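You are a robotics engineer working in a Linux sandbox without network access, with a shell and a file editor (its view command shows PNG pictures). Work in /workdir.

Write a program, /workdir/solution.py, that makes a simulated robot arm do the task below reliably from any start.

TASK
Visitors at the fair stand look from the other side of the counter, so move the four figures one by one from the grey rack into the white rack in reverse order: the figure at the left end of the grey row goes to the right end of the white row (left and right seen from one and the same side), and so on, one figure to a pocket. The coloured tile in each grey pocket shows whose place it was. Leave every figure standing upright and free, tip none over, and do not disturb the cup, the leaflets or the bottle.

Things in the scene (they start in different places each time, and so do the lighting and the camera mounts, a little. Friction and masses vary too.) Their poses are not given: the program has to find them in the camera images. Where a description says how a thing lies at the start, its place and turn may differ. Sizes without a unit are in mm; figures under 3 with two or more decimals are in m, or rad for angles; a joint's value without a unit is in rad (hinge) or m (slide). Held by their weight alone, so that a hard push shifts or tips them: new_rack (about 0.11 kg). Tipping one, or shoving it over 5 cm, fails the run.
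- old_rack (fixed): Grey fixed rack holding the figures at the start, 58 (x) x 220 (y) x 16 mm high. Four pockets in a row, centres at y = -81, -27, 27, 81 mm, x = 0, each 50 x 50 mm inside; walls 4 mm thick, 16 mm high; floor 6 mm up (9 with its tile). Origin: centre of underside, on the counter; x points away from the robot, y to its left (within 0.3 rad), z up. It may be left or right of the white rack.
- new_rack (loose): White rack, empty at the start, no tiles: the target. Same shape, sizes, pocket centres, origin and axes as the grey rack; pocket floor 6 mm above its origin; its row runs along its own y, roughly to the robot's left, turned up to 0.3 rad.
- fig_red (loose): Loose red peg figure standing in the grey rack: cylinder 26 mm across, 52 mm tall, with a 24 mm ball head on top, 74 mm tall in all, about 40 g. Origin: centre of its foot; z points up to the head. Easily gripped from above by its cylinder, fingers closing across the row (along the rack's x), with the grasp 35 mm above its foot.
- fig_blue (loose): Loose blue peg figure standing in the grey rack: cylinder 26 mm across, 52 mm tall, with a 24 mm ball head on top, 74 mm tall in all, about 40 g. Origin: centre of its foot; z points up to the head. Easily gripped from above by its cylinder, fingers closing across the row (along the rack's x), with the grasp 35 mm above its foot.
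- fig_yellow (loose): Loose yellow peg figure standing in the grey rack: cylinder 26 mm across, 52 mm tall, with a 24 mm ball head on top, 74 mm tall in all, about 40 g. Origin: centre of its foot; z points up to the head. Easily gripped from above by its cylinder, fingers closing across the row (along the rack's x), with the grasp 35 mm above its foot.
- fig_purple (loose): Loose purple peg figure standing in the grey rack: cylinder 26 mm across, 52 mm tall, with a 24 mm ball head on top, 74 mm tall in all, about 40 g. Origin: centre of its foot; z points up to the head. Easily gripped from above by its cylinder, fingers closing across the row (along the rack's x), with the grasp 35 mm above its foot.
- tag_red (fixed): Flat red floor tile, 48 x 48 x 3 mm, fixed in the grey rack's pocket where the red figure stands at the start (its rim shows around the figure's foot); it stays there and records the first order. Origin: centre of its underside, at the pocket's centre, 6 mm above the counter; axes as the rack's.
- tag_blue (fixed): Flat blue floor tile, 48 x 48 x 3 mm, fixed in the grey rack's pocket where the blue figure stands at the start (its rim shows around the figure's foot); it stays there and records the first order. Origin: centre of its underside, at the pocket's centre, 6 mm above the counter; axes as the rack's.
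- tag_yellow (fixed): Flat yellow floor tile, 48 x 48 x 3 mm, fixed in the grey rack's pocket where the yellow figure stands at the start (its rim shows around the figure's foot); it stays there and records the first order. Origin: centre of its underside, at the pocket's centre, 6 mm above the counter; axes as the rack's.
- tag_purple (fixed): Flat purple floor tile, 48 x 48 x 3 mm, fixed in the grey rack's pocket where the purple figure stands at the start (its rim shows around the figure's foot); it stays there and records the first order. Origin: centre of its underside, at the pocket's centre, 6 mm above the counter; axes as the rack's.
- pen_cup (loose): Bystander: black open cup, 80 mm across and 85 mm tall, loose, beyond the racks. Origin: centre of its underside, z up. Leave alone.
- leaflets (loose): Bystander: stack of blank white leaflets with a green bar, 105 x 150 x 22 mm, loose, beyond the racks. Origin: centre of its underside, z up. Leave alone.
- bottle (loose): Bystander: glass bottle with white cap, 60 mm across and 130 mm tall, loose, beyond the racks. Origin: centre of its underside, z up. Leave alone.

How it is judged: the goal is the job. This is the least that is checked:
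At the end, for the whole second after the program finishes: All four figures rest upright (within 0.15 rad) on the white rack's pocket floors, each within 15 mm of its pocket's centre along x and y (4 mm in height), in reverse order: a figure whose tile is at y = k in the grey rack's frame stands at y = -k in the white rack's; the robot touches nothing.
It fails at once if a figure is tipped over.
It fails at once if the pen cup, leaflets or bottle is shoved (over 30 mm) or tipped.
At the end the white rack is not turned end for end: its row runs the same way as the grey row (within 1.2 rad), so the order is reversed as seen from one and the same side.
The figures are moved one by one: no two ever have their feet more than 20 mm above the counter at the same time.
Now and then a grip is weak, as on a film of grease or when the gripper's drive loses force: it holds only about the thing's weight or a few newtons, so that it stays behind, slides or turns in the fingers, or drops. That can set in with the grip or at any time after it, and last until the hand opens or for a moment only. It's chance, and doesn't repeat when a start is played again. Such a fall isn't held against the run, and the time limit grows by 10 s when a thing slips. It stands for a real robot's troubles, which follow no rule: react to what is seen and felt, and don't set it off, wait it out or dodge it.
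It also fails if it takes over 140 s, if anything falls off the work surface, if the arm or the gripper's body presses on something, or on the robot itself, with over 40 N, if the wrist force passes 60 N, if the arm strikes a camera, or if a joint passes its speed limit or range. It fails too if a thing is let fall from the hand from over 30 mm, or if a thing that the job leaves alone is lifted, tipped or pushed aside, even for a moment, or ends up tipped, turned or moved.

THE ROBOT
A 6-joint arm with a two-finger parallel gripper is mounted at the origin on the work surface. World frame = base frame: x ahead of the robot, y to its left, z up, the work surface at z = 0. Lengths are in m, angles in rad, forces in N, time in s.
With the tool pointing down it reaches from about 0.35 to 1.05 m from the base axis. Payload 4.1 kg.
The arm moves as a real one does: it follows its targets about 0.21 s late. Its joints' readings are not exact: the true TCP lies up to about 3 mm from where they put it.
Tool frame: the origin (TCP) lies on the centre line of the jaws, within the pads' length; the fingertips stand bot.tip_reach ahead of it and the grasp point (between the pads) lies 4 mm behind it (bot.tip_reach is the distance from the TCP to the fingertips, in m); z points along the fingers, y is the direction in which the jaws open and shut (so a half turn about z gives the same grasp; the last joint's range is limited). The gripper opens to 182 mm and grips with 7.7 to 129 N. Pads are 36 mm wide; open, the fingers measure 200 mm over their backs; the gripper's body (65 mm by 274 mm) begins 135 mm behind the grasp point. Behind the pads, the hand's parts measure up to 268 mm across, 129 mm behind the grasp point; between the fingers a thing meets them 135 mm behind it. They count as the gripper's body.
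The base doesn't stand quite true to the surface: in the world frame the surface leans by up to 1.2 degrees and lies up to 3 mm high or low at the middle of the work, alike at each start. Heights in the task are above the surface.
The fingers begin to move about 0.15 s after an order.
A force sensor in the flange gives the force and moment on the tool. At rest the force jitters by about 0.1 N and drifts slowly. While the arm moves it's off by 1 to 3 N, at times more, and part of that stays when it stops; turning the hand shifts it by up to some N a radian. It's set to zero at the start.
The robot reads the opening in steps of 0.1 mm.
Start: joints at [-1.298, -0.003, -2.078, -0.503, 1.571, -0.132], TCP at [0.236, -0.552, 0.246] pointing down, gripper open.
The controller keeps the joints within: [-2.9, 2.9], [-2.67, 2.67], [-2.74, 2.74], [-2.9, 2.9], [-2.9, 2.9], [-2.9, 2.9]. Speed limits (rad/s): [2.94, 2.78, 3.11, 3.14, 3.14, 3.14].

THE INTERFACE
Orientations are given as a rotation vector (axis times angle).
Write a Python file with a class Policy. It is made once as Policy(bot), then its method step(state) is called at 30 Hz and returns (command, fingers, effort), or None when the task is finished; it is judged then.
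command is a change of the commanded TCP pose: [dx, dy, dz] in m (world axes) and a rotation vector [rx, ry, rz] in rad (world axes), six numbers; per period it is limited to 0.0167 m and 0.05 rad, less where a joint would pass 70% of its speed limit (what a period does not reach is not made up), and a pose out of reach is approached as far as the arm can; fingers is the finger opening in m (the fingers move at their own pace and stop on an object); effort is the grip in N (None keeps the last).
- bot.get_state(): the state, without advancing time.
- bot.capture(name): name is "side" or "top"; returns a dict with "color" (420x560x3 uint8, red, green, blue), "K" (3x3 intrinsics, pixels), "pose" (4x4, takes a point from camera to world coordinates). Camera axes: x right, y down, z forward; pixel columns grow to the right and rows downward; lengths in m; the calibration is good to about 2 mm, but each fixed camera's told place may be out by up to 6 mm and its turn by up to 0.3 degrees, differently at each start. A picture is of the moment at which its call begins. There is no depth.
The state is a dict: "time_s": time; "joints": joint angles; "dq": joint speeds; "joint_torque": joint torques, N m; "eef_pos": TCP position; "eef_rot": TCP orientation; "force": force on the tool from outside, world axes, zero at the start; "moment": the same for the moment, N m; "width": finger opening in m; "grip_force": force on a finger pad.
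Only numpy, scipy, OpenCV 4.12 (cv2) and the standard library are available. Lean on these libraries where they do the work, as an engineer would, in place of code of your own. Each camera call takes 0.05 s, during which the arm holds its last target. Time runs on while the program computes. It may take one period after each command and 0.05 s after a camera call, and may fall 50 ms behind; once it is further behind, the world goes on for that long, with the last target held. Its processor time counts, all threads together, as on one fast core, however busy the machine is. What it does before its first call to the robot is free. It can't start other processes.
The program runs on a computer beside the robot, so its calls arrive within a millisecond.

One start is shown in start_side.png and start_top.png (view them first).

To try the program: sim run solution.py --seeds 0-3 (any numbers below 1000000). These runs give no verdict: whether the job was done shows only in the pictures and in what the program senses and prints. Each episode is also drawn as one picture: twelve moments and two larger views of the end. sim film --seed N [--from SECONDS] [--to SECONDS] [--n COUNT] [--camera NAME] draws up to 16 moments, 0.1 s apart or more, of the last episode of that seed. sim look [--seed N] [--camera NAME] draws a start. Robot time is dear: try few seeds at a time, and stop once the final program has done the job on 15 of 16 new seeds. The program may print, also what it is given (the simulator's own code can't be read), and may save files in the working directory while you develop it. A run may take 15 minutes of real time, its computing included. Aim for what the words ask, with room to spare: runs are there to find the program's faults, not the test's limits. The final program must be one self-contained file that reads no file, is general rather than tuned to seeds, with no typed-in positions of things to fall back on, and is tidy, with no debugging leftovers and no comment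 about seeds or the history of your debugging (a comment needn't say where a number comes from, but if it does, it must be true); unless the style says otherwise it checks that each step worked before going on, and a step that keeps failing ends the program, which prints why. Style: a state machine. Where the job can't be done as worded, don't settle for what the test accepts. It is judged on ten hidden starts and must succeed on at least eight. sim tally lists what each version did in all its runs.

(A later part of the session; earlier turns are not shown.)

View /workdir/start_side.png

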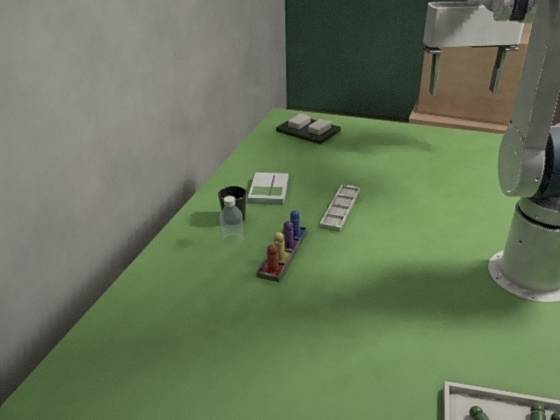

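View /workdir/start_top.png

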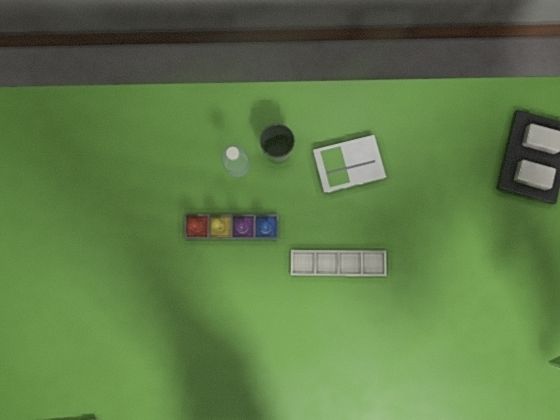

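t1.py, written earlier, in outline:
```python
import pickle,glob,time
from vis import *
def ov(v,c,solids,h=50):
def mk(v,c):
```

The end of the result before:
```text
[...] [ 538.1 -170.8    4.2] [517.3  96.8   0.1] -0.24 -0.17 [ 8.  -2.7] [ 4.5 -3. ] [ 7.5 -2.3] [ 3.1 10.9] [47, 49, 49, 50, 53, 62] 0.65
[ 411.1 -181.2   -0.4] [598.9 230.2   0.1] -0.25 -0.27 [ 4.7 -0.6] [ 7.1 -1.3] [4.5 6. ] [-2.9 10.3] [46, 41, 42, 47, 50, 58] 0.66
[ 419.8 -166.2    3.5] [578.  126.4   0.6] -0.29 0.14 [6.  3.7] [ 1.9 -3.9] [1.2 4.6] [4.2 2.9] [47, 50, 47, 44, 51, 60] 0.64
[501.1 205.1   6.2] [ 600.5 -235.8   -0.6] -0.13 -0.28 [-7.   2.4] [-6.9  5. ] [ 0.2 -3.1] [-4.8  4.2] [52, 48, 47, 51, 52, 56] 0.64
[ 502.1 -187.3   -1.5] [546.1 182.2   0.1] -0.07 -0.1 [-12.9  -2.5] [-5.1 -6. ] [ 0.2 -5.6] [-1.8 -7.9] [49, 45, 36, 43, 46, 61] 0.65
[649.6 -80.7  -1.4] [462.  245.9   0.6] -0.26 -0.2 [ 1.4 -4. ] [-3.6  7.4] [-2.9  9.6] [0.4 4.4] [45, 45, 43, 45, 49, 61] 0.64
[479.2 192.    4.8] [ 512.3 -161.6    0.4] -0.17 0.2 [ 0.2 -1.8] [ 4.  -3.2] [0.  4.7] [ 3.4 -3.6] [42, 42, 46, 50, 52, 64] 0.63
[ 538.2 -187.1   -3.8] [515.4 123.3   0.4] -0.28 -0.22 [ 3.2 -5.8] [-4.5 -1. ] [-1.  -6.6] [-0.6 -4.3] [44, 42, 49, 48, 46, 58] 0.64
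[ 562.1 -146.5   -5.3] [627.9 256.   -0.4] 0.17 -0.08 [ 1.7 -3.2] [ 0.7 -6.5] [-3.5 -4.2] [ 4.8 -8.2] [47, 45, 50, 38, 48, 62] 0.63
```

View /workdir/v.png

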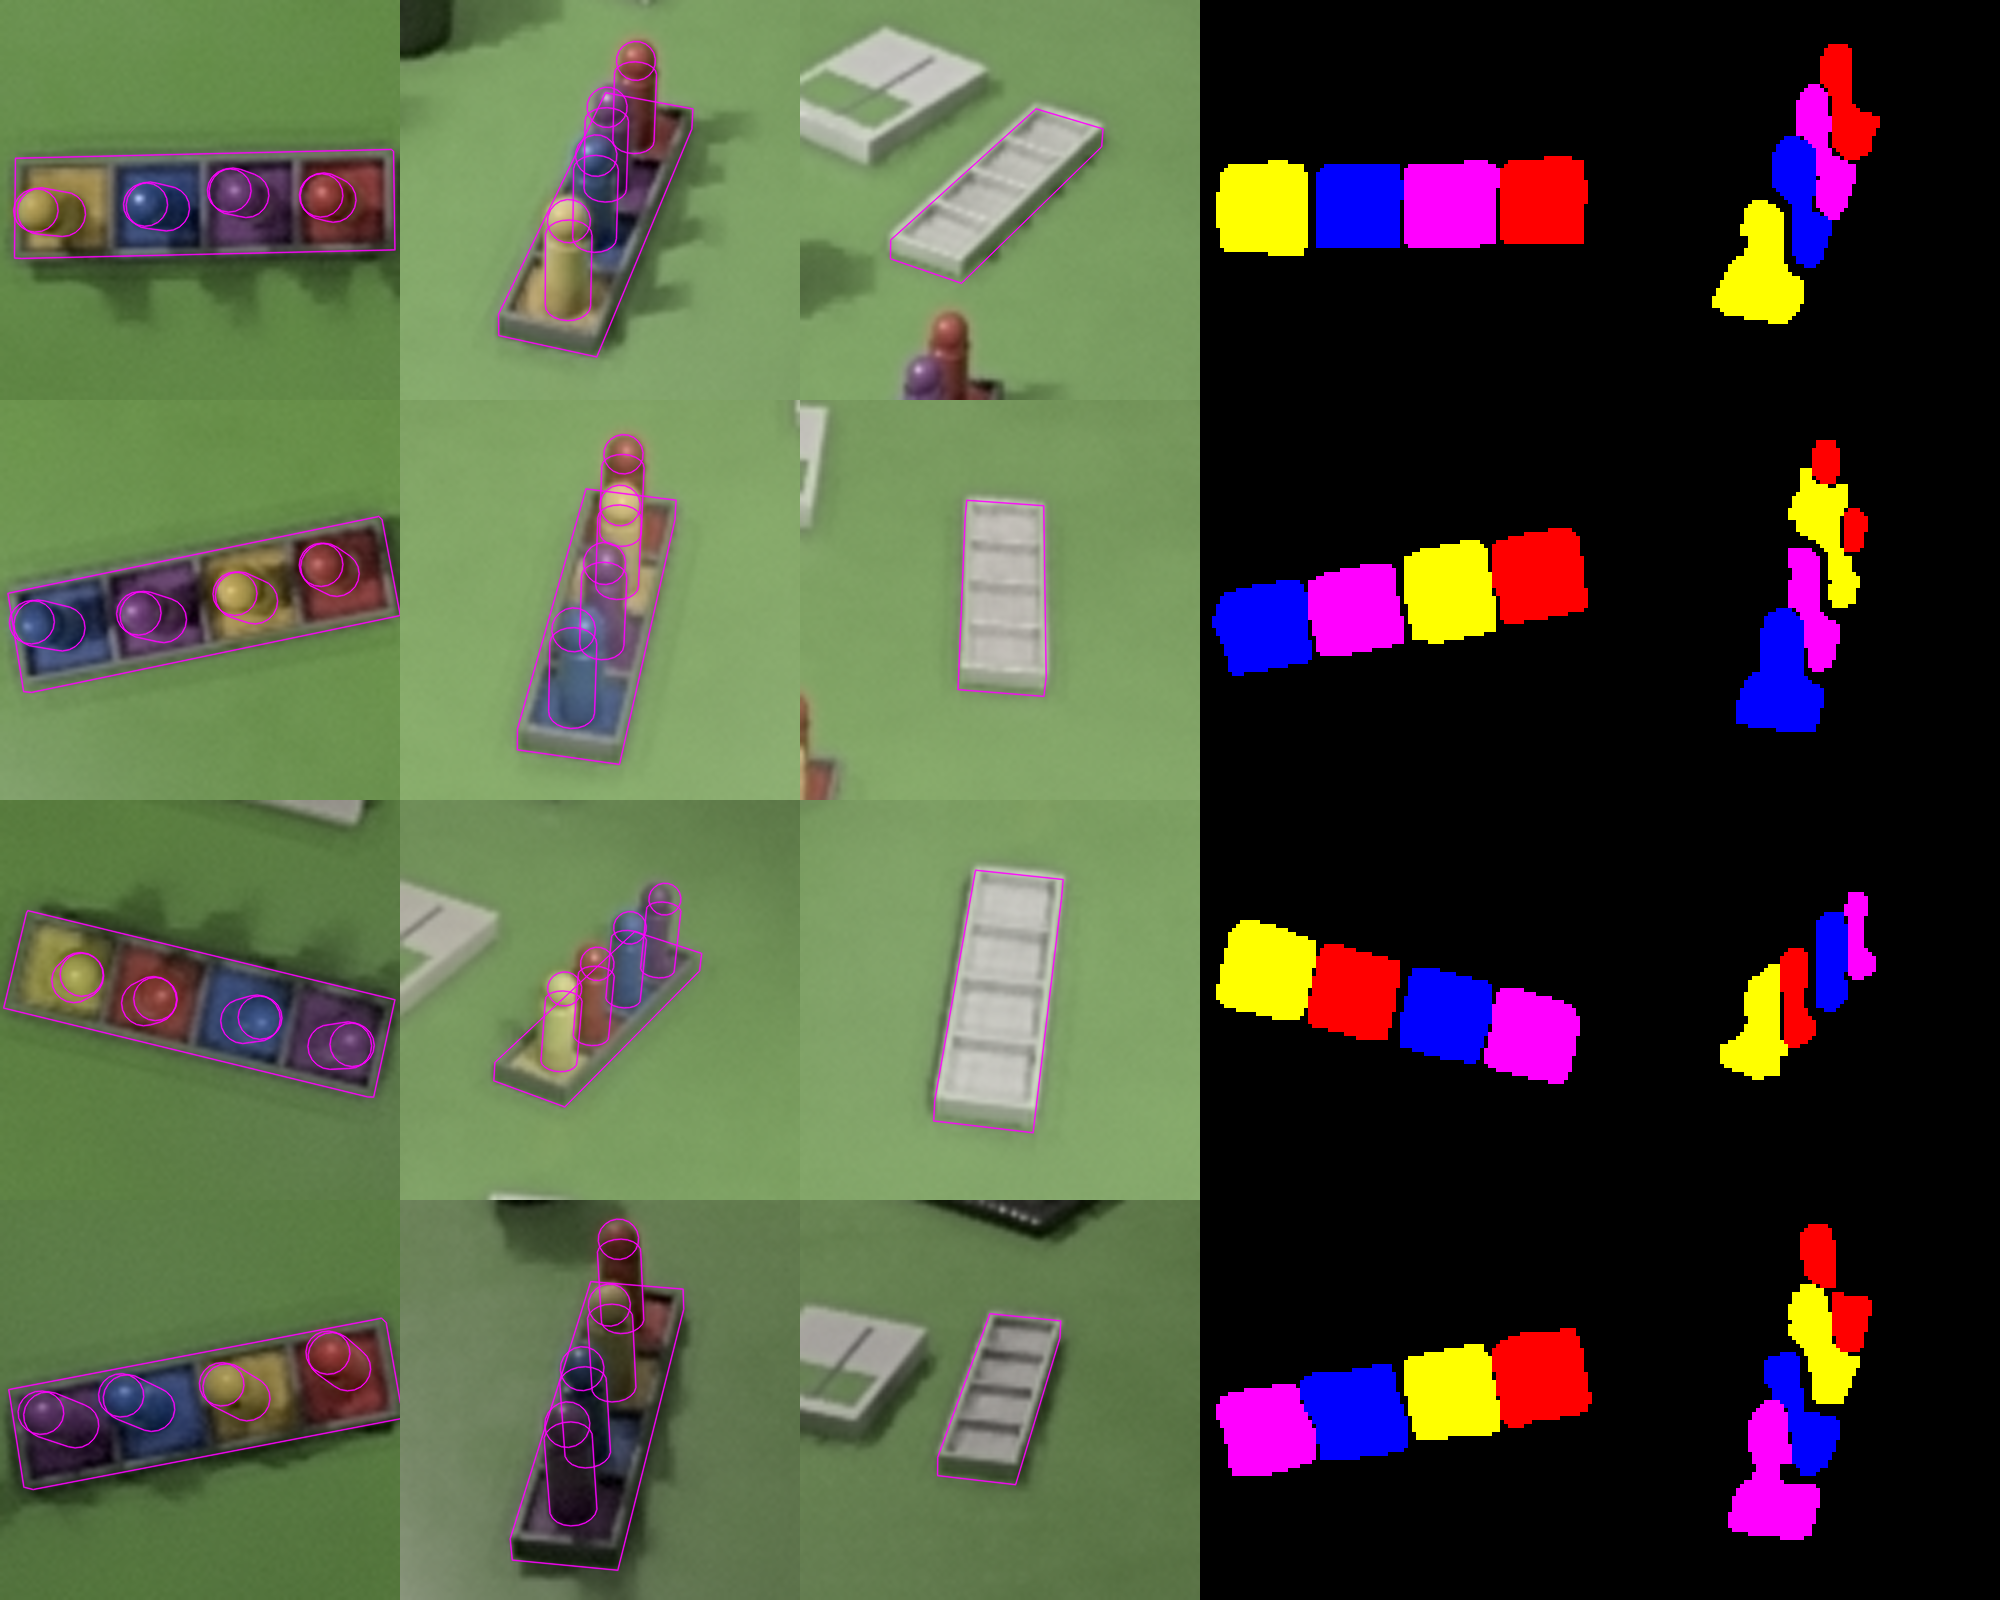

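```bash
cd /workdir; cat >> vis.py <<'E'


def finger_solids(tcp, rotation, opening, tip_reach, length=0.06, margin=0.0):
    """The last `length` of both fingers, grown by `margin` at the sides and the tips."""
    xs = np.array([-1, 1]) * (PAD_HALF_WIDTH + margin)
    ys = opening / 2 + np.array([-margin, FINGER_THICKNESS + margin])
    zs = (tip_reach - length, tip_reach + margin)
    return [tcp + rotation.apply(box_corners(xs, side * ys, zs)) for side in (1, -1)]


def finger_shift(views, states, tip_reach):
    """Pixel shift from where a camera should show the fingers to where it does, and how clear the match is.

    The views show the still hand at different openings, so whatever differs from their median is finger.
    """
    search = 10
    window = Window(views[0], states[0]["eef_pos"], 64)
    cuts = np.array([window.cut(v.rgb) for v in views])
    match, area = 0, 0
    for change, state in zip(cuts - np.median(cuts, axis=0), states):
        change = np.abs(change).max(2)
        hand = (state["eef_pos"], Rotation.from_rotvec(state["eef_rot"]), state["width"], tip_reach)
        inner = window.draw(finger_solids(*hand, length=0.045))
        around = window.draw(finger_solids(*hand, length=0.045, margin=0.005)) - inner
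        template = (inner - around * inner.sum() / around.sum())[search:-search, search:-search]
        match = match + cv2.matchTemplate(np.clip((change - 3) / 22, 0, 1), template, cv2.TM_CCORR)
        area += inner.sum()
    fine = cv2.resize(match / area, None, fx=8, fy=8, interpolation=cv2.INTER_CUBIC)
    _, clarity, _, peak = cv2.minMaxLoc(fine)
    return (np.array(peak) + 0.5) / 8 - 0.5 - search, clarity
E
cat > ctl0.py <<'E'
import pickle,os
def ori(yaw,tilt=0):
    y=np.array([np.cos(yaw),np.sin(yaw),0]);z=np.array([0,0,-1.]);x=np.cross(y,z)
    return Rotation.from_matrix(np.c_[x,y,z])*Rotation.from_rotvec([0,tilt,0])
class Policy:
    def __init__(s,bot):
        s.bot=bot;s.g=None;s.log=[];s.shots=[];s.tag=''
    def step(s,st):
        s.st=st
        if s.g is None:
            s.p=st['eef_pos'].copy();s.r=Rotation.from_rotvec(st['eef_rot']);s.w=.18;s.g=s.run()
        s.log.append((st,s.p.copy(),s.tag))
        r=next(s.g,None)
        if r is None: pickle.dump((s.shots,s.log),open('d3/p%d.pkl'%os.getpid(),'wb'));print(os.getpid())
        return r
    def wait(s,n):
        for _ in range(n): yield np.zeros(6),s.w,20
    def go(s,p,r=None,v=.25,settle=12):
        r=s.r if r is None else r
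        p=np.array(p);d=p-s.p;dr=(r*s.r.inv()).as_rotvec()
        n=int(30*1.5*max(np.linalg.norm(d)/v,np.linalg.norm(dr)/1.,.35))
        t=np.linspace(0,1,n+1);u=np.diff(3*t**2-2*t**3)
        for k in u:
            s.p=s.p+d*k
            yield np.r_[d*k,dr*k],s.w,20
        s.r=r
        yield from s.wait(settle)
    def shot(s,tag,n=1):
        d=dict(tag=tag,st=s.bot.get_state(),**{c:[s.bot.capture(c) for _ in range(n)] for c in CAMERAS});s.shots.append(d);return d
    def run(s):
        np.set_printoptions(precision=1,suppress=True,linewidth=200)
        d0=s.shot('start',3);top=View(d0['top'],0)
        g=spot_grey_rack(top);w=spot_white_rack(top);cols=read_tiles(top,g)
        mid=(g.origin+w.origin)/2+.16*UP;SH=[]
        for yaw,tilt,dy in((0,.6,0),(-.5,.7,-.05),(.4,.7,-.05)):
            s.w=.11
            yield from s.go(mid+(0,dy,0),ori(yaw,tilt),settle=15)
            D=[]
            for s.w in(.11,.075,.04):
                for _ in range(60):
                    yield from s.wait(1)
                    if abs(s.st['width']-s.w)<.001:break
                D.append(s.shot('cal',2))
            R=[finger_shift([View(d[c],0) for d in D],[d['st'] for d in D],.008) for c in CAMERAS];print(s.st['time_s'],R,(s.st['eef_pos']-s.p)*1e3)
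            SH.append([r[0] for r in R])
        sh=np.median(SH,0);V=[View(d0[c],k) for c,k in zip(CAMERAS,sh)]
        g=fit_rack(V,spot_grey_rack(V[0]));w=fit_rack(V,spot_white_rack(V[0]))
        print(g.origin*1e3,w.origin*1e3)
        for i in(3,2,1,0):
            f=fit_standing(V,g.to_world((0,POCKET_Y[i],GREY_FLOOR)));s.w=.06
            p=f.at(.031);s.tag='approach'
            yield from s.go(p+.08*UP,ori(g.yaw),settle=4)
            yield from s.go(p,v=.1)
            s.shot('pre');s.w=0;s.tag='close'
            yield from s.wait(30)
            s.shot('grip');s.tag='lift'
            yield from s.go(p+.095*UP,v=.1)
            s.shot('lift');s.tag='carry'
            q=w.to_world((0,POCKET_Y[3-i],WHITE_FLOOR+.031))
            yield from s.go(q+.098*UP,ori(w.yaw),settle=4)
            yield from s.go(q+.018*UP,v=.1)
            s.shot('over');s.tag='down';f0=s.st['force'][2]
            for _ in range(75):
                s.p=s.p-.0004*UP
                yield np.r_[0,0,-.0004,0,0,0],s.w,20
                if s.st['force'][2]-f0>4:break
            print(cols[i],s.st['time_s'],'touch',(s.st['eef_pos']-q)*1e3,s.st['width'],s.st['grip_force'],s.st['force'])
            s.tag='hold'
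            yield from s.wait(12)
            s.w=.06;s.tag='open'
            yield from s.wait(20)
            s.shot('open')
            yield from s.go(q+.08*UP,v=.1,settle=4)
        yield from s.go((.4,-.45,.25))
        s.shot('end',2)
E
mkdir -p d3; cat vis.py ctl0.py > p1.py; sim run p1.py --seeds 0-3
```

```text
seed 0: ran (76.57 s, 0.73 s of it while the program computed)
  peaks (forces smoothed over 0.04 s; joint_speed as a share of its limit): {'wrist_N': 30.59, 'joint_speed': 0.31}
  printed:
    6.4333 [(array([-0.2, -2.7]), 0.5401366353034973), (array([-0.2,  1.6]), 0.6667767763137817)] [ 0.3 -0.2  0.9]
    9.1333 [(array([ 0.2, -2.6]), 0.5580729246139526), (array([-0.4,  1.4]), 0.33975183963775635)] [ 0.1 -0.4  0.7]
    12.4333 [(array([-0.4, -2.3]), 0.5566791296005249), (array([0.8, 2.1]), 0.5971408486366272)] [ 0.1 -0.4  0.7]
    [ 414.  -166.8    0.2] [571.8 126.   -0.9]
    purple 23.8167 touch [ 0.3 -0.5  3.3] 0.02552 20.001529455184937 [-4.9 -9.7  8.5]
    blue 37.4833 touch [ 0.4 -0.4  4.2] 0.02552 20.001725256443024 [ -5.7 -10.2  11. ]
    yellow 52.2833 touch [ 0.5 -0.4  5. ] 0.02552 20.000384151935577 [ -6.7 -10.2  11.9]
    red 68.0833 touch [ 0.5 -0.4  5.8] 0.02552 20.000091791152954 [ -7.1 -10.   12.5]
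    9371
seed 1: ran (72.41 s, 0.71 s of it while the program computed)
  peaks (forces smoothed over 0.04 s; joint_speed as a share of its limit): {'wrist_N': 35.52, 'joint_speed': 0.31}
  printed:
    6.4417 [(array([-3.2,  2.2]), 0.547272801399231), (array([ 0.6, -0.1]), 0.7126637101173401)] [ 0.1 -0.5  0.7]
    9.1417 [(array([-3.6,  1.7]), 0.5305733680725098), (array([-0.2,  0.4]), 0.31313490867614746)] [ 0.1 -0.4  0.7]
    12.4417 [(array([-2.8,  1.6]), 0.5468006134033203), (array([ 1.4, -0.3]), 0.6211055517196655)] [ 0.1 -0.5  0.7]
    [498.6  87.4   2.2] [ 514.5 -173.6   -2.4]
    yellow 25.3417 touch [ 0.2 -0.5  2. ] 0.02552 20.000678300857544 [-5.2  8.7 10.2]
    purple 40.1083 touch [ 0.3 -0.5  2.9] 0.02552 19.994434118270874 [-5.2  7.1  8.7]
    red 53.5083 touch [ 0.3 -0.5  3.7] 0.02552 19.996908009052277 [-6.1  7.5 10.9]
    blue 65.6417 touch [ 0.3 -0.5  4.5] 0.02552 19.993232488632202 [-6.1  7.8 11.9]
    9370
seed 2: ran (82.78 s, 0.72 s of it while the program computed)
  peaks (forces smoothed over 0.04 s; joint_speed as a share of its limit): {'wrist_N': 31.37, 'joint_speed': 0.29}
  printed:
    6.45 [(array([ 1.2, -3.6]), 0.49918270111083984), (array([-4.6,  1.4]), 0.6461479067802429)] [ 0.1 -0.5  0.7]
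    9.15 [(array([ 0.7, -3.6]), 0.5445941686630249), (array([-4.6,  0.8]), 0.705449104309082)] [ 0.1 -0.5  0.7]
    12.45 [(array([ 0.4, -3.4]), 0.5596262812614441), (array([-3.9,  0.6]), 0.6312779188156128)] [ 0.1 -0.4  0.7]
    [ 402.7 -179.2    2.6] [589.9 230.4   5.1]
    blue 24.55 touch [ 0.5 -0.4  0.6] 0.02552 20.007296204566956 [-4.7  1.6 13.4]
    purple 39.75 touch [ 0.2 -0.3  1.7] 0.02552 20.001412332057953 [-3.5  1.7  7.1]
    red 56.05 touch [ 0.3 -0.6  2.5] 0.02552 20.00557690858841 [-3.8  0.4  7.8]
    yellow 73.65 touch [ 0.1 -0.4  3.5] 0.02552 19.9977707862854 [-3.5  1.   4.2]
    9374
seed 3: ran (76.07 s, 0.83 s of it while the program computed)
  peaks (forces smoothed over 0.04 s; joint_speed as a share of its limit): {'wrist_N': 32.42, 'joint_speed': 0.34}
  printed:
    6.425 [(array([ 1.9, -0.8]), 0.5552261471748352), (array([ 0.1, -1.7]), 0.6289311647415161)] [ 0.3 -0.5  0.8]
    9.125 [(array([ 3.3, -0.6]), 0.49613845348358154), (array([-0.7, -2.4]), 0.6345769166946411)] [ 0.1 -0.5  0.8]
    12.425 [(array([ 2.3, -0.7]), 0.5491578578948975), (array([ 0.1, -1.8]), 0.632794201374054)] [ 0.1 -0.4  0.7]
    [519.7 192.8   4.3] [ 570.  -158.2   -3. ]
    yellow 26.075 touch [ 0.1 -0.5  3.9] 0.02552 19.996346533298492 [-3.8  0.2  5.9]
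    blue 41.6417 touch [ 0.3 -0.6  4.9] 0.02552 20.005825459957123 [-4.3 -0.   9.2]
    purple 55.975 touch [ 0.5 -0.2  5.7] 0.02552 20.00265508890152 [-3.5  0.2  9.6]
    red 69.0083 touch [ 0.5 -0.2  6.6] 0.02552 20.00543385744095 [-5.1  0.4 12.6]
    9372
seed 0 drawn, picture: /workdir/pics/film_29_0.png
seed 1 drawn, picture: /workdir/pics/film_29_1.png
seed 2 drawn, picture: /workdir/pics/film_29_2.png
seed 3 drawn, picture: /workdir/pics/film_29_3.png
4 run
```

View /workdir/pics/film_29_0.png

```bash
cd /workdir; cat > a1.py <<'E'
import pickle,glob
from t1 import *
np.set_printoptions(precision=1,suppress=True,linewidth=200)
S,L=pickle.load(open('d3/p9371.pkl','rb'))
n=0
for st,p,tag in L:
    t=st['time_s']
    if 14<t<25.5 and (tag in('down','hold','open','close') or n%4==0): print(round(t,2),tag,(st['eef_pos']-p)*1e3,round(st['eef_pos'][2]*1e3,1),st['force'],st['moment']*100,round(st['width']*1e3,1),round(st['grip_force'],1))
    n+=1
rows=[]
for f in sorted(glob.glob('d3/*')):
    S,L=pickle.load(open(f,'rb'))
    print(f,[(round(min(st['width'] for st,p,t in L if t==k),4),round(min(st['grip_force'] for st,p,t in L if t==k),1)) for k in('lift','carry','down')])
    sh=[s for s in S if s['tag'] in('pre','grip','lift','over','open')]
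    rows.append(np.hstack([ov(View(s['side'],0),s['st']['eef_pos'],[],25) for s in sh[:5]+sh[10:15]]))
    e=S[-1];v=View(e['top'],0)
cv2.imwrite('v.png',np.vstack(rows))
E
python3 a1.py
```

View /workdir/v.png

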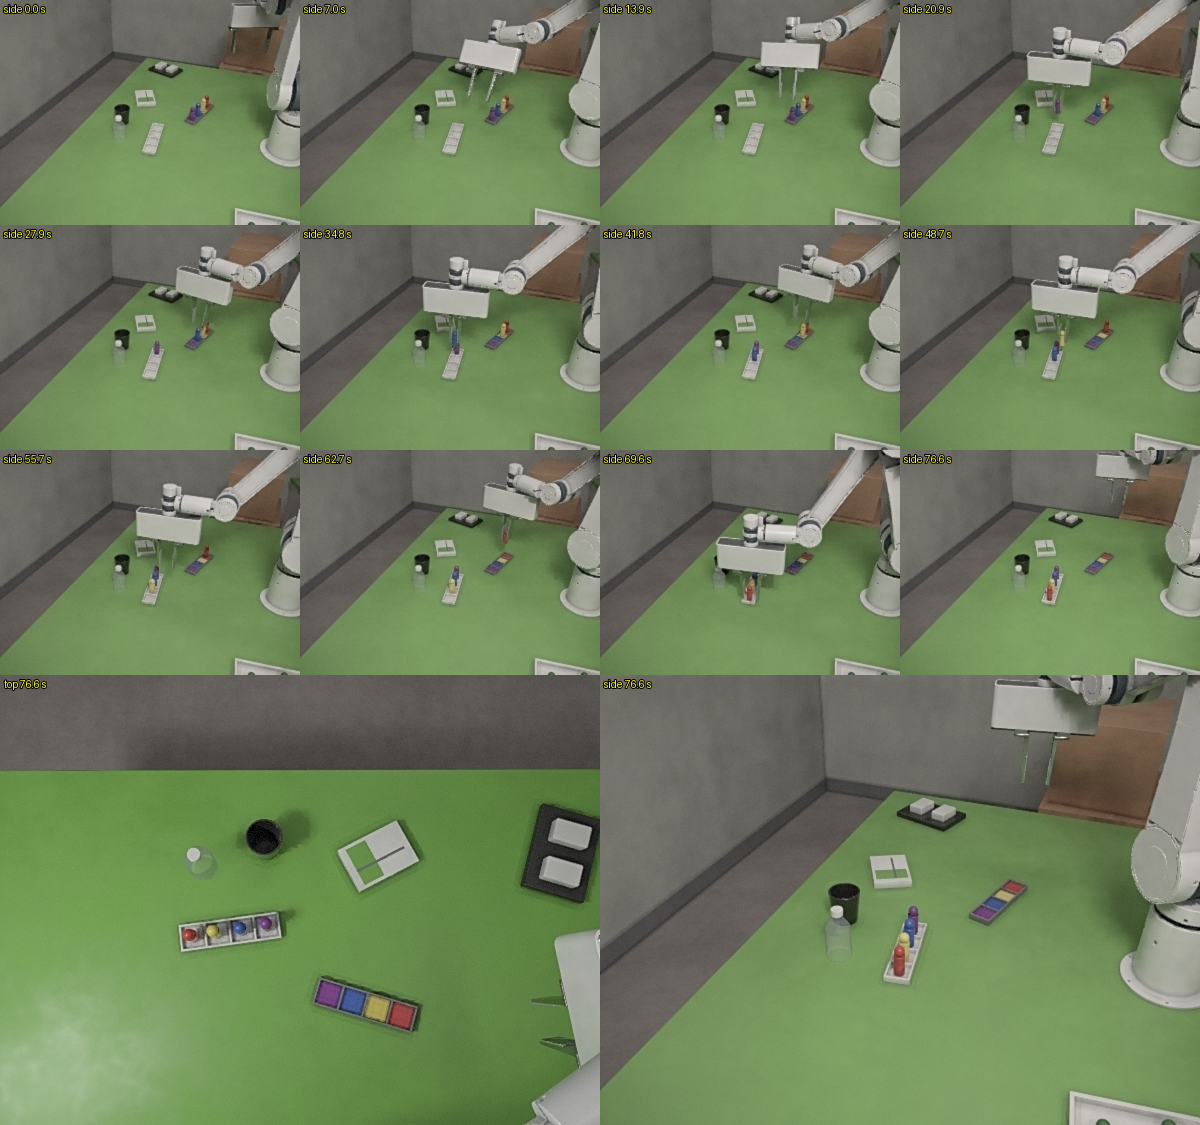

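```text
14.12 approach [13.1  1.5  8.2] 134.9 [-4.  -8.8 -0.3] [-74.7   4.   14.6] 60.0 0.0
14.25 approach [11.   1.3  6.8] 129.8 [-4.2 -8.5 -0.7] [-58.1   9.4  12.3] 60.0 0.0
14.38 approach [8.1 0.9 4.9] 125.6 [-4.8 -9.1 -0.1] [-44.8  16.2  10.9] 60.0 0.0
14.52 approach [4.4 0.3 2.5] 122.7 [-5.  -7.5  0.1] [-33.9  17.5  10.3] 60.0 0.0
14.65 approach [ 2.3 -0.2  1.4] 121.4 [-5.  -8.1 -0.5] [-30.1  15.3   9.3] 60.0 0.0
14.78 approach [ 1.5 -0.7  5.1] 121.1 [-5.  -7.8 -0.3] [-29.8  16.8   8.7] 60.0 0.0
14.92 approach [ 2.3 -1.3 13.4] 121.1 [-4.8 -8.7  0.3] [-30.5  16.    8.5] 60.0 0.0
15.05 approach [ 2.1 -1.3 18.1] 114.6 [-5.5 -8.9  1.3] [-29.8  19.3   8.9] 60.0 0.0
15.18 approach [ 1.  -0.9 19.6] 103.2 [-5.  -7.5  0.2] [-28.8  19.2   9. ] 60.0 0.0
15.32 approach [ 0.9 -0.9 20.8] 91.1 [-5.5 -8.3 -0.2] [-29.7  17.9   9.5] 60.0 0.0
15.45 approach [ 0.8 -0.9 20.2] 78.2 [-4.6 -7.4  0.5] [-28.7  18.    8.6] 60.0 0.0
15.58 approach [ 0.5 -0.7 17.4] 65.5 [-4.7 -8.9 -0.2] [-29.6  15.3   8.6] 60.0 0.0
15.72 approach [ 0.1 -0.6 12.6] 54.4 [-4.4 -7.8  0.4] [-28.1  16.3  10.2] 60.0 0.0
15.85 approach [-0.3 -0.4  6. ] 46.2 [-5.5 -8.1 -0.3] [-30.   20.1  10.2] 60.0 0.0
15.98 approach [-0.3 -0.4  2.1] 42.3 [-5.1 -7.5 -0.4] [-27.9  19.    7.8] 60.0 0.0
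16.12 approach [ 0.2 -0.6  1.5] 41.7 [-5.1 -7.8  0. ] [-28.7  18.1   8.7] 60.0 0.0
16.35 close [ 0.4 -0.7  1.3] 41.5 [-5.4 -7.9  0.2] [-28.5  19.4   8.6] 60.0 0.0
16.38 close [ 0.4 -0.7  1.2] 41.4 [-5.6 -8.   0.2] [-28.9  19.    9.6] 60.0 0.0
16.42 close [ 0.3 -0.7  1.1] 41.3 [-5.4 -8.3  0.1] [-29.3  19.6  10.4] 60.0 0.0
16.45 close [ 0.3 -0.7  1.1] 41.2 [-5.4 -8.  -0.1] [-29.3  18.8  10.1] 60.0 0.0
16.48 close [ 0.3 -0.6  1. ] 41.2 [-5.  -8.  -0.1] [-28.9  17.1   8.7] 59.0 0.0
16.52 close [ 0.2 -0.6  1. ] 41.1 [-5.2 -7.7  0.1] [-30.   16.6   8.2] 54.6 0.0
16.55 close [ 0.2 -0.6  0.9] 41.1 [-5.1 -7.7 -0. ] [-29.2  16.2   9.1] 48.1 0.0
16.58 close [ 0.2 -0.6  0.9] 41.1 [-5.  -7.9 -0. ] [-29.2  15.6   9.1] 40.7 0.0
16.62 close [ 0.2 -0.6  0.8] 41.0 [-5.1 -7.9  0. ] [-28.7  17.    9.1] 32.9 0.0
16.65 close [ 0.2 -0.6  0.8] 41.0 [-4.4 -8.3 -0.3] [-35.9   3.3   7.1] 25.6 26.6
16.68 close [ 0.2 -0.6  0.8] 41.0 [-5.3 -7.6  0.6] [-26.4  19.4   9.6] 25.5 20.0
16.72 close [ 0.2 -0.6  0.8] 41.0 [-5.4 -7.4  1.2] [-23.6  25.7   8.7] 25.5 20.0
16.75 close [ 0.2 -0.6  0.8] 41.0 [-5.6 -7.4  1.2] [-24.   26.2   8.8] 25.5 20.0
16.78 close [ 0.2 -0.6  0.8] 41.0 [-5.5 -7.7  1.4] [-23.6  28.2   9. ] 25.5 20.0
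16.82 close [ 0.2 -0.6  0.8] 41.0 [-5.4 -7.6  1.4] [-22.3  28.8   8. ] 25.5 20.0
16.85 close [ 0.2 -0.6  0.8] 41.0 [-5.6 -7.4  1.8] [-23.4  29.6   9.3] 25.5 20.0
16.88 close [ 0.2 -0.6  0.8] 41.0 [-5.4 -7.7  1.9] [-22.9  31.6   9.4] 25.5 20.0
16.92 close [ 0.2 -0.6  0.8] 41.0 [-5.6 -7.6  2.2] [-22.6  31.5   9.1] 25.5 20.0
16.95 close [ 0.2 -0.6  0.8] 41.0 [-5.6 -7.6  2.3] [-22.2  33.4  10.5] 25.5 20.0
16.98 close [ 0.2 -0.6  0.8] 41.0 [-5.4 -7.5  2.7] [-22.1  33.9   9.5] 25.5 20.0
17.02 close [ 0.2 -0.6  0.8] 41.0 [-5.6 -7.4  2.5] [-20.8  34.5  10. ] 25.5 20.0
17.05 close [ 0.2 -0.6  0.8] 41.0 [-5.7 -7.7  2.7] [-22.2  35.3   8.7] 25.5 20.0
17.08 close [ 0.2 -0.6  0.8] 41.0 [-5.6 -7.6  3. ] [-21.5  36.2   8.4] 25.5 20.0
17.12 close [ 0.2 -0.6  0.8] 41.0 [-5.6 -7.6  3.1] [-20.2  34.8   9. ] 25.5 20.0
17.15 close [ 0.2 -0.6  0.8] 41.0 [-6.  -7.8  3.1] [-20.9  35.8   9.7] 25.5 20.0
17.18 close [ 0.2 -0.6  0.8] 41.0 [-5.8 -7.6  3.4] [-20.9  36.7   8.9] 25.5 20.0
17.22 close [ 0.2 -0.6  0.8] 41.0 [-5.7 -7.6  3.4] [-21.7  36.8   8.9] 25.5 20.0
17.25 close [ 0.2 -0.6  0.8] 41.0 [-6.1 -7.4  3.5] [-20.8  37.1   9.3] 25.5 20.0
17.28 close [ 0.2 -0.6  0.8] 41.0 [-5.7 -7.4  3.7] [-21.2  37.6   8.6] 25.5 20.0
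17.32 close [ 0.2 -0.6  0.8] 41.0 [-5.6 -7.7  3.7] [-20.7  36.7   8.6] 25.5 20.0
17.52 lift [ 0.2 -0.6 -0.6] 41.0 [-5.9 -7.6  4.3] [-21.8  39.    8.8] 25.5 20.0
17.65 lift [ 0.3 -0.2 -6.1] 41.1 [-5.7 -7.4 -2. ] [-22.7  24.1   9.6] 25.5 20.0
17.78 lift [ -1.9   0.9 -13.3] 43.0 [-5.4 -7.8 -1.1] [-28.5  17.5   9.2] 25.5 20.0
17.92 lift [ -3.9   1.7 -17.8] 50.1 [-4.6 -7.5 -1. ] [-28.9  14.7   9.5] 25.5 20.0
18.05 lift [ -5.3   2.3 -21.2] 59.7 [-5.3 -7.9 -0.7] [-28.5  16.7  10.3] 25.5 20.0
18.18 lift [ -4.8   2.1 -22.6] 71.8 [-5.7 -8.9 -1.9] [-30.4  15.6   8.9] 25.5 20.0
18.32 lift [ -4.5   1.9 -22.7] 84.8 [-5.1 -8.5 -0.8] [-32.5  16.   10.5] 25.5 20.0
18.45 lift [ -4.2   1.8 -21.2] 97.8 [-5.5 -8.1 -0.4] [-29.2  16.5   9.8] 25.5 20.0
18.58 lift [ -4.    1.7 -18.2] 110.0 [-5.3 -7.9 -0.4] [-30.3  15.4   9.4] 25.5 20.0
18.72 lift [ -3.7   1.6 -13.5] 120.3 [-5.5 -8.1 -0.7] [-30.6  19.3   9.9] 25.5 20.0
18.85 lift [-2.1  1.  -6.4] 128.8 [-5.1 -8.  -0.6] [-31.1  15.8   9.7] 25.5 20.0
18.98 lift [-0.5  0.4 -1.6] 133.6 [-4.8 -8.6 -0.8] [-30.7  15.1   9.5] 25.5 20.0
19.12 lift [-0.4  0.3 -0.6] 134.6 [-4.8 -8.2 -0.6] [-29.5  16.5   9.6] 25.5 20.0
19.35 carry [-0.5 -0.1  0.1] 135.3 [-5.1 -8.3 -1.3] [-30.9  16.7   9. ] 25.5 20.0
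19.48 carry [-7.4 -7.6  0.8] 136.0 [-5.7 -8.3 -1.6] [-32.1  22.1   8.8] 25.5 20.0
19.62 carry [-17.8 -19.    3. ] 138.0 [-5.5 -8.7 -0.2] [-39.1  25.2   9.3] 25.5 20.0
19.75 carry [-28.  -27.1   1.7] 136.5 [-6.7 -9.3 -0.7] [-36.7  27.1   9.3] 25.5 20.0
19.88 carry [-34.  -32.7   0.9] 135.5 [-6.4 -9.6 -1.4] [-35.   20.9   9.2] 25.5 20.0
20.02 carry [-36.6 -35.3   0.8] 135.3 [-5.1 -8.8 -1.9] [-34.6  17.4   9.7] 25.5 20.0
20.15 carry [-35.2 -34.1   0.7] 135.0 [ -3.9 -10.5   0.1] [-33.   13.4   8.5] 25.5 20.0
20.28 carry [-29.3 -29.    1. ] 135.2 [-4.1 -9.8  0.2] [-30.7  10.8  10.6] 25.5 20.0
20.42 carry [-18.9 -19.9   1.6] 135.7 [-2.6 -8.6 -0.9] [-27.7   3.8   9. ] 25.5 20.0
20.55 carry [-6.6 -8.4  1.9] 136.0 [-2.7 -9.1 -1. ] [-25.1   2.    9.7] 25.5 20.0
20.68 carry [-1.9 -2.8  1.8] 135.3 [-2.7 -9.4 -1.2] [-30.8   7.7   9.5] 25.5 20.0
20.82 carry [-0.8 -1.3  6.3] 134.5 [-3.6 -9.5  0.2] [-33.5  11.8   9.8] 25.5 20.0
20.95 carry [-1.1 -0.9 11.6] 130.6 [-4.1 -9.4 -0.7] [-33.2  15.1   8.9] 25.5 20.0
21.08 carry [ 3.5 -1.  19.3] 126.5 [ -3.2 -10.1  -0.1] [-33.9  13.2   9.6] 25.5 20.0
21.22 carry [ 4.2 -0.9 22.2] 116.3 [ -1.9 -10.    0.7] [-34.6   8.3   9.6] 25.5 20.0
21.35 carry [ 1.5 -0.6 20.6] 101.6 [-3.4 -9.8  0.1] [-35.3  13.5   9.4] 25.5 20.0
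21.48 carry [ 0.6 -0.5 18.8] 88.0 [-3.8 -9.5 -0.7] [-33.2  11.5   8.7] 25.5 20.0
21.62 carry [ 0.2 -0.5 15.6] 75.7 [-3.5 -9.1 -0.8] [-33.4  11.3  10.7] 25.5 20.0
21.75 carry [-0.  -0.5 10.6] 65.4 [-3.1 -7.9 -0.8] [-31.5   8.7   9.5] 25.5 20.0
21.88 carry [-0.2 -0.5  4.4] 58.6 [-3.4 -9.7 -0.2] [-33.7  10.6  10.6] 25.5 20.0
22.02 carry [-0.1 -0.5  1.8] 55.9 [-3.5 -9.3 -0.7] [-33.5  11.8   9.5] 25.5 20.0
22.15 carry [ 0.4 -0.5  1.5] 55.6 [-3.8 -9.2 -0.6] [-33.6  11.    8.2] 25.5 20.0
22.35 down [ 0.4 -0.5  1.6] 55.3 [-3.6 -8.9 -0.5] [-34.3  12.1   9. ] 25.5 20.0
22.38 down [ 0.3 -0.5  1.9] 55.3 [-3.5 -9.2 -0.4] [-31.9  12.5   9.1] 25.5 20.0
22.42 down [ 0.3 -0.5  2.3] 55.2 [-3.5 -9.2 -0.3] [-33.1  11.5   8.1] 25.5 20.0
22.45 down [ 0.3 -0.5  2.5] 55.1 [-3.4 -9.1 -0.3] [-33.   11.    9.5] 25.5 20.0
22.48 down [ 0.4 -0.5  2.8] 54.9 [-3.6 -9.4 -0.2] [-32.6  11.6   9.9] 25.5 20.0
22.52 down [ 0.4 -0.5  2.9] 54.7 [-3.5 -8.7 -0.2] [-32.5  12.2   8.7] 25.5 20.0
22.55 down [ 0.3 -0.5  3.1] 54.4 [-3.5 -9.4 -0.8] [-33.8  11.2  10. ] 25.5 20.0
22.58 down [ 0.3 -0.5  3.1] 54.0 [-3.5 -9.4 -0.4] [-33.7  10.9   9.4] 25.5 20.0
22.62 down [ 0.3 -0.5  3.1] 53.6 [-3.8 -9.5 -0.3] [-33.7  11.4   9.6] 25.5 20.0
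22.65 down [ 0.2 -0.5  3.1] 53.2 [-3.6 -9.7 -0.5] [-33.1  10.4   9.5] 25.5 20.0
22.68 down [ 0.2 -0.5  3.1] 52.8 [-3.4 -9.7 -0.7] [-34.7  11.7   9.8] 25.5 20.0
22.72 down [ 0.1 -0.5  3.1] 52.4 [-3.2 -9.7 -0.8] [-34.3   9.3  10.1] 25.5 20.0
22.75 down [ 0.1 -0.5  3. ] 52.0 [-3.1 -9.3 -0.8] [-33.3   9.4   8.7] 25.5 20.0
22.78 down [ 0.1 -0.5  3. ] 51.5 [-3.1 -9.5 -0.9] [-33.9  10.1   9.7] 25.5 20.0
22.82 down [ 0.1 -0.5  3. ] 51.1 [-2.9 -8.7 -0.8] [-32.4  10.2   9.4] 25.5 20.0
22.85 down [ 0.1 -0.5  3. ] 50.7 [-3.  -8.9 -0.6] [-33.1  10.3   8.3] 25.5 20.0
22.88 down [ 0.1 -0.5  3. ] 50.3 [-3.1 -8.8 -0.5] [-32.2  10.8   9.3] 25.5 20.0
22.92 down [ 0.1 -0.5  3. ] 50.0 [-3.4 -9.1 -0.1] [-32.6  11.3   9.2] 25.5 20.0
22.95 down [ 0.1 -0.5  3. ] 49.6 [-3.5 -9.1 -0.4] [-33.7  10.2   8.7] 25.5 20.0
22.98 down [ 0.1 -0.5  3.1] 49.2 [-3.6 -9.5 -0.4] [-34.2  10.5  10.2] 25.5 20.0
23.02 down [ 0.1 -0.5  3.1] 48.8 [-3.6 -9.5  0. ] [-36.1  10.1   9.8] 25.5 20.0
23.05 down [ 0.1 -0.5  3.1] 48.4 [ -3.8 -10.    0.2] [-35.4  11.9  10.8] 25.5 20.0
23.08 down [ 0.1 -0.5  3.1] 48.0 [-3.5 -9.8 -0.2] [-34.7  10.5   9.8] 25.5 20.0
23.12 down [ 0.1 -0.5  3.1] 47.6 [-3.4 -9.7 -0.2] [-35.3  11.2  10.7] 25.5 20.0
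23.15 down [ 0.1 -0.5  3.1] 47.2 [-3.3 -9.5 -0.6] [-34.5  11.2  10. ] 25.5 20.0
23.18 down [ 0.1 -0.5  3.1] 46.8 [-3.9 -9.4 -0.8] [-34.   11.6   8.8] 25.5 20.0
23.22 down [ 0.1 -0.5  3.1] 46.4 [-3.7 -9.2 -0.4] [-33.3  11.7   9.5] 25.5 20.0
23.25 down [ 0.1 -0.5  3.1] 46.0 [-3.6 -9.4 -0.2] [-34.4  11.3   9.5] 25.5 20.0
23.28 down [ 0.1 -0.5  3.1] 45.6 [-3.9 -9.6 -0.4] [-32.9  12.9   9.1] 25.5 20.0
23.32 down [ 0.1 -0.5  3.1] 45.2 [-3.4 -9.2 -0.5] [-33.5  10.6   9.5] 25.5 20.0
23.35 down [ 0.1 -0.5  3.1] 44.8 [-3.3 -9.1 -0.5] [-33.   11.4   9.3] 25.5 20.0
23.38 down [ 0.1 -0.5  3.1] 44.4 [-3.5 -9.4 -0.5] [-34.1  11.7   8.9] 25.5 20.0
23.42 down [ 0.1 -0.5  3.1] 44.0 [-3.5 -9.2 -0.4] [-33.5  10.7   9. ] 25.5 20.0
23.45 down [ 0.1 -0.5  3.1] 43.6 [-3.7 -9.3 -0.3] [-32.9  11.6   9.1] 25.5 20.0
23.48 down [ 0.1 -0.5  3.1] 43.2 [-3.3 -9.1 -0.3] [-31.5  11.8   8.9] 25.5 20.0
23.52 down [ 0.1 -0.5  3.1] 42.8 [-3.6 -8.8 -0.4] [-34.1  10.9   9. ] 25.5 20.0
23.55 down [ 0.1 -0.5  3.1] 42.4 [-3.1 -9.3 -0.2] [-33.5  10.3   9.5] 25.5 20.0
23.58 down [ 0.1 -0.5  3.1] 42.0 [-2.9 -9.5 -0.6] [-34.1  10.1  10.6] 25.5 20.0
23.62 down [ 0.1 -0.5  3.1] 41.6 [-3.4 -9.8 -0.8] [-35.4  11.4  10.4] 25.5 20.0
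23.65 down [ 0.1 -0.5  3.1] 41.2 [ -3.7 -10.1  -0.5] [-35.7  11.3   9.8] 25.5 20.0
23.68 down [ 0.1 -0.5  3.1] 40.8 [-4.2 -9.7 -0. ] [-34.1  11.    9.9] 25.5 20.0
23.72 down [ 0.1 -0.5  3.1] 40.4 [-3.8 -9.7 -0.1] [-36.   12.3   9.9] 25.5 20.0
23.75 down [ 0.1 -0.5  3.1] 40.0 [-3.9 -9.5 -0.5] [-35.6  10.7   9.4] 25.5 20.0
23.78 down [ 0.1 -0.5  3.1] 39.6 [-3.1 -9.5 -0.2] [-34.9  10.9   9.3] 25.5 20.0
23.82 down [ 0.3 -0.5  3.3] 39.4 [-4.9 -9.7  8.5] [-34.3  63.   10.2] 25.5 20.0
23.85 hold [ 0.8 -0.5  3.3] 39.4 [-5.8 -9.2 12.1] [-31.3  87.9   9.1] 25.5 20.0
23.88 hold [ 1.1 -0.5  3.2] 39.4 [-7.1 -9.4 16.3] [-32.6 120.9   9.5] 25.5 20.0
23.92 hold [ 1.4 -0.5  3.2] 39.3 [-7.8 -9.5 19.5] [-30.6 143.3   9.5] 25.5 20.0
23.95 hold [ 1.7 -0.6  3.2] 39.3 [-8.1 -9.2 21.8] [-29.8 159.9   9.5] 25.5 20.0
23.98 hold [ 1.9 -0.6  3.2] 39.3 [-8.8 -9.3 23.5] [-29.  169.7   8.7] 25.5 20.0
24.02 hold [ 2.  -0.6  3.2] 39.3 [-9.2 -9.  24.1] [-30.4 177.1   9.1] 25.5 20.0
24.05 hold [ 2.2 -0.6  3.2] 39.3 [-9.1 -9.1 24.7] [-30.1 181.7   9.5] 25.5 20.0
24.08 hold [ 2.2 -0.6  3.2] 39.3 [-9.  -9.4 25.3] [-30.2 184.1   9.7] 25.5 20.0
24.12 hold [ 2.3 -0.6  3.2] 39.3 [-9.3 -9.  26. ] [-28.4 192.2   8.7] 25.5 20.0
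24.15 hold [ 2.3 -0.6  3.2] 39.3 [-9.9 -9.2 27. ] [-29.5 215.1   9.2] 25.5 20.0
24.18 hold [ 2.4 -0.6  3.2] 39.3 [-9.4 -9.2 26.2] [-27.4 195.5   9.8] 25.5 20.0
24.22 hold [ 2.4 -0.6  3.2] 39.3 [-10.2  -9.1  27.6] [-30.5 223.5   8.9] 25.5 20.0
24.25 open [ 2.4 -0.6  3.2] 39.3 [-10.   -9.2  27.2] [-30.9 218.5   9. ] 25.5 20.0
24.28 open [ 2.4 -0.6  3.2] 39.3 [-9.5 -9.1 26.8] [-29.8 205.9   9.7] 25.5 20.0
24.32 open [ 2.4 -0.6  3.2] 39.3 [-10.2  -9.2  27.2] [-30.4 217.8  10.1] 25.5 20.0
24.35 open [ 2.4 -0.6  3.2] 39.3 [-9.4 -9.3 26.6] [-29.7 191.7   9.8] 25.5 20.0
24.38 open [ 2.2 -0.6  2.9] 39.0 [-2.8 -9.3  0. ] [-31.1   1.8   9.3] 26.4 0.0
24.42 open [ 2.  -0.6  2.7] 38.8 [-1.9 -9.6  2.6] [-34.3  -7.4  10.1] 31.0 0.0
24.45 open [ 1.7 -0.6  2.2] 38.3 [-4.2 -9.9 -0.7] [-37.1  18.7   9.1] 37.4 0.0
24.48 open [ 1.4 -0.5  1.8] 37.9 [-4.5 -9.5 -1.2] [-33.7  21.4   9.5] 44.8 0.0
24.52 open [ 1.3 -0.5  1.6] 37.7 [-3.8 -9.5  0.2] [-33.   11.4   9.1] 52.0 0.0
24.55 open [ 1.2 -0.5  1.4] 37.5 [-3.5 -9.2 -0.2] [-32.3  13.5   9.1] 56.0 0.0
24.58 open [ 1.1 -0.5  1.3] 37.4 [-3.6 -9.1 -0.2] [-32.9  15.1   8.5] 58.0 0.0
24.62 open [ 1.1 -0.5  1.3] 37.4 [-3.6 -8.8 -0.1] [-33.1  13.1   8.8] 59.0 0.0
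24.65 open [ 1.1 -0.5  1.3] 37.4 [-3.8 -9.   0.2] [-31.7  12.2   8.8] 59.5 0.0
24.68 open [ 1.1 -0.5  1.3] 37.4 [-3.7 -8.9 -0. ] [-31.9  13.    9.7] 59.7 0.0
24.72 open [ 1.1 -0.5  1.3] 37.4 [-3.8 -9.1 -0.1] [-32.6  13.4   9.5] 59.9 0.0
24.75 open [ 1.1 -0.5  1.3] 37.4 [-3.8 -9.   0. ] [-33.6  12.    9.1] 60.0 0.0
24.78 open [ 1.1 -0.5  1.3] 37.4 [-3.9 -9.  -0.1] [-32.2  12.9   8.9] 60.0 0.0
24.82 open [ 1.1 -0.5  1.3] 37.4 [-3.9 -9.   0. ] [-32.4  13.1   8.5] 60.0 0.0
24.85 open [ 1.1 -0.5  1.3] 37.4 [-3.8 -9.  -0. ] [-32.8  13.1   8.7] 60.0 0.0
24.88 open [ 1.1 -0.5  1.3] 37.4 [-3.6 -8.9  0.2] [-32.3  12.8   9. ] 60.0 0.0
25.02 open [ 0.5 -0.5  0.7] 37.0 [-3.5 -9.4 -0.2] [-34.8  12.9   9.4] 60.0 0.0
25.05 open [ 0.4 -0.5  0. ] 36.9 [-3.2 -9.5 -0.1] [-34.7  11.    9. ] 60.0 0.0
25.08 open [ 0.3 -0.5 -1. ] 36.8 [-3.4 -9.2 -0.4] [-32.9  11.4   9.9] 60.0 0.0
25.12 open [ 0.1 -0.5 -2.3] 36.7 [-3.3 -9.7 -0.1] [-33.6   9.7   9.7] 60.0 0.0
25.15 open [-0.1 -0.4 -4. ] 36.5 [-3.2 -9.6 -0.1] [-33.8   9.5   9.3] 60.0 0.0
25.18 open [-0.6 -0.4 -6.2] 36.2 [-3.4 -9.7 -0.3] [-33.1   8.5   9.4] 60.0 0.0
25.22 open [-1.2 -0.4 -8.7] 35.8 [-3.  -9.7  0.1] [-33.9   8.2   9. ] 60.0 0.0
25.25 open [ -1.9  -0.3 -11.3] 35.5 [ -2.9 -10.3  -0.7] [-34.6  10.7   8.6] 60.0 0.0
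25.28 open [ -2.5  -0.3 -13.5] 35.7 [-3.4 -9.9 -0.8] [-34.4  11.1   9.9] 60.0 0.0
25.32 open [ -2.9  -0.3 -15.4] 36.6 [-3.6 -9.5 -0.9] [-33.   10.4   9.9] 60.0 0.0
25.35 open [ -3.1  -0.3 -16.8] 38.0 [-4.2 -9.5 -1. ] [-33.2   9.4   9.6] 60.0 0.0
25.38 open [ -3.3  -0.3 -17.9] 40.0 [-3.5 -9.5 -1. ] [-34.    8.8   9.3] 60.0 0.0
25.42 open [ -3.4  -0.3 -18.8] 42.2 [-3.  -8.9 -0.6] [-33.1   7.1   9.5] 60.0 0.0
25.45 open [ -3.6  -0.2 -19.5] 44.8 [-3.4 -9.3 -0.8] [-33.5   8.6   9.7] 60.0 0.0
25.48 open [ -3.8  -0.2 -20.2] 47.4 [-3.2 -9.3 -0.2] [-34.4  10.4   9.6] 60.0 0.0
d3/p9370.pkl [(0.0255, 20.0), (0.0255, 20.0), (0.0255, 20.0)]
d3/p9371.pkl [(0.0255, 20.0), (0.0255, 20.0), (0.0255, 20.0)]
d3/p9372.pkl [(0.0255, 20.0), (0.0255, 20.0), (0.0255, 20.0)]
d3/p9374.pkl [(0.0255, 20.0), (0.0255, 20.0), (0.0255, 20.0)]
```

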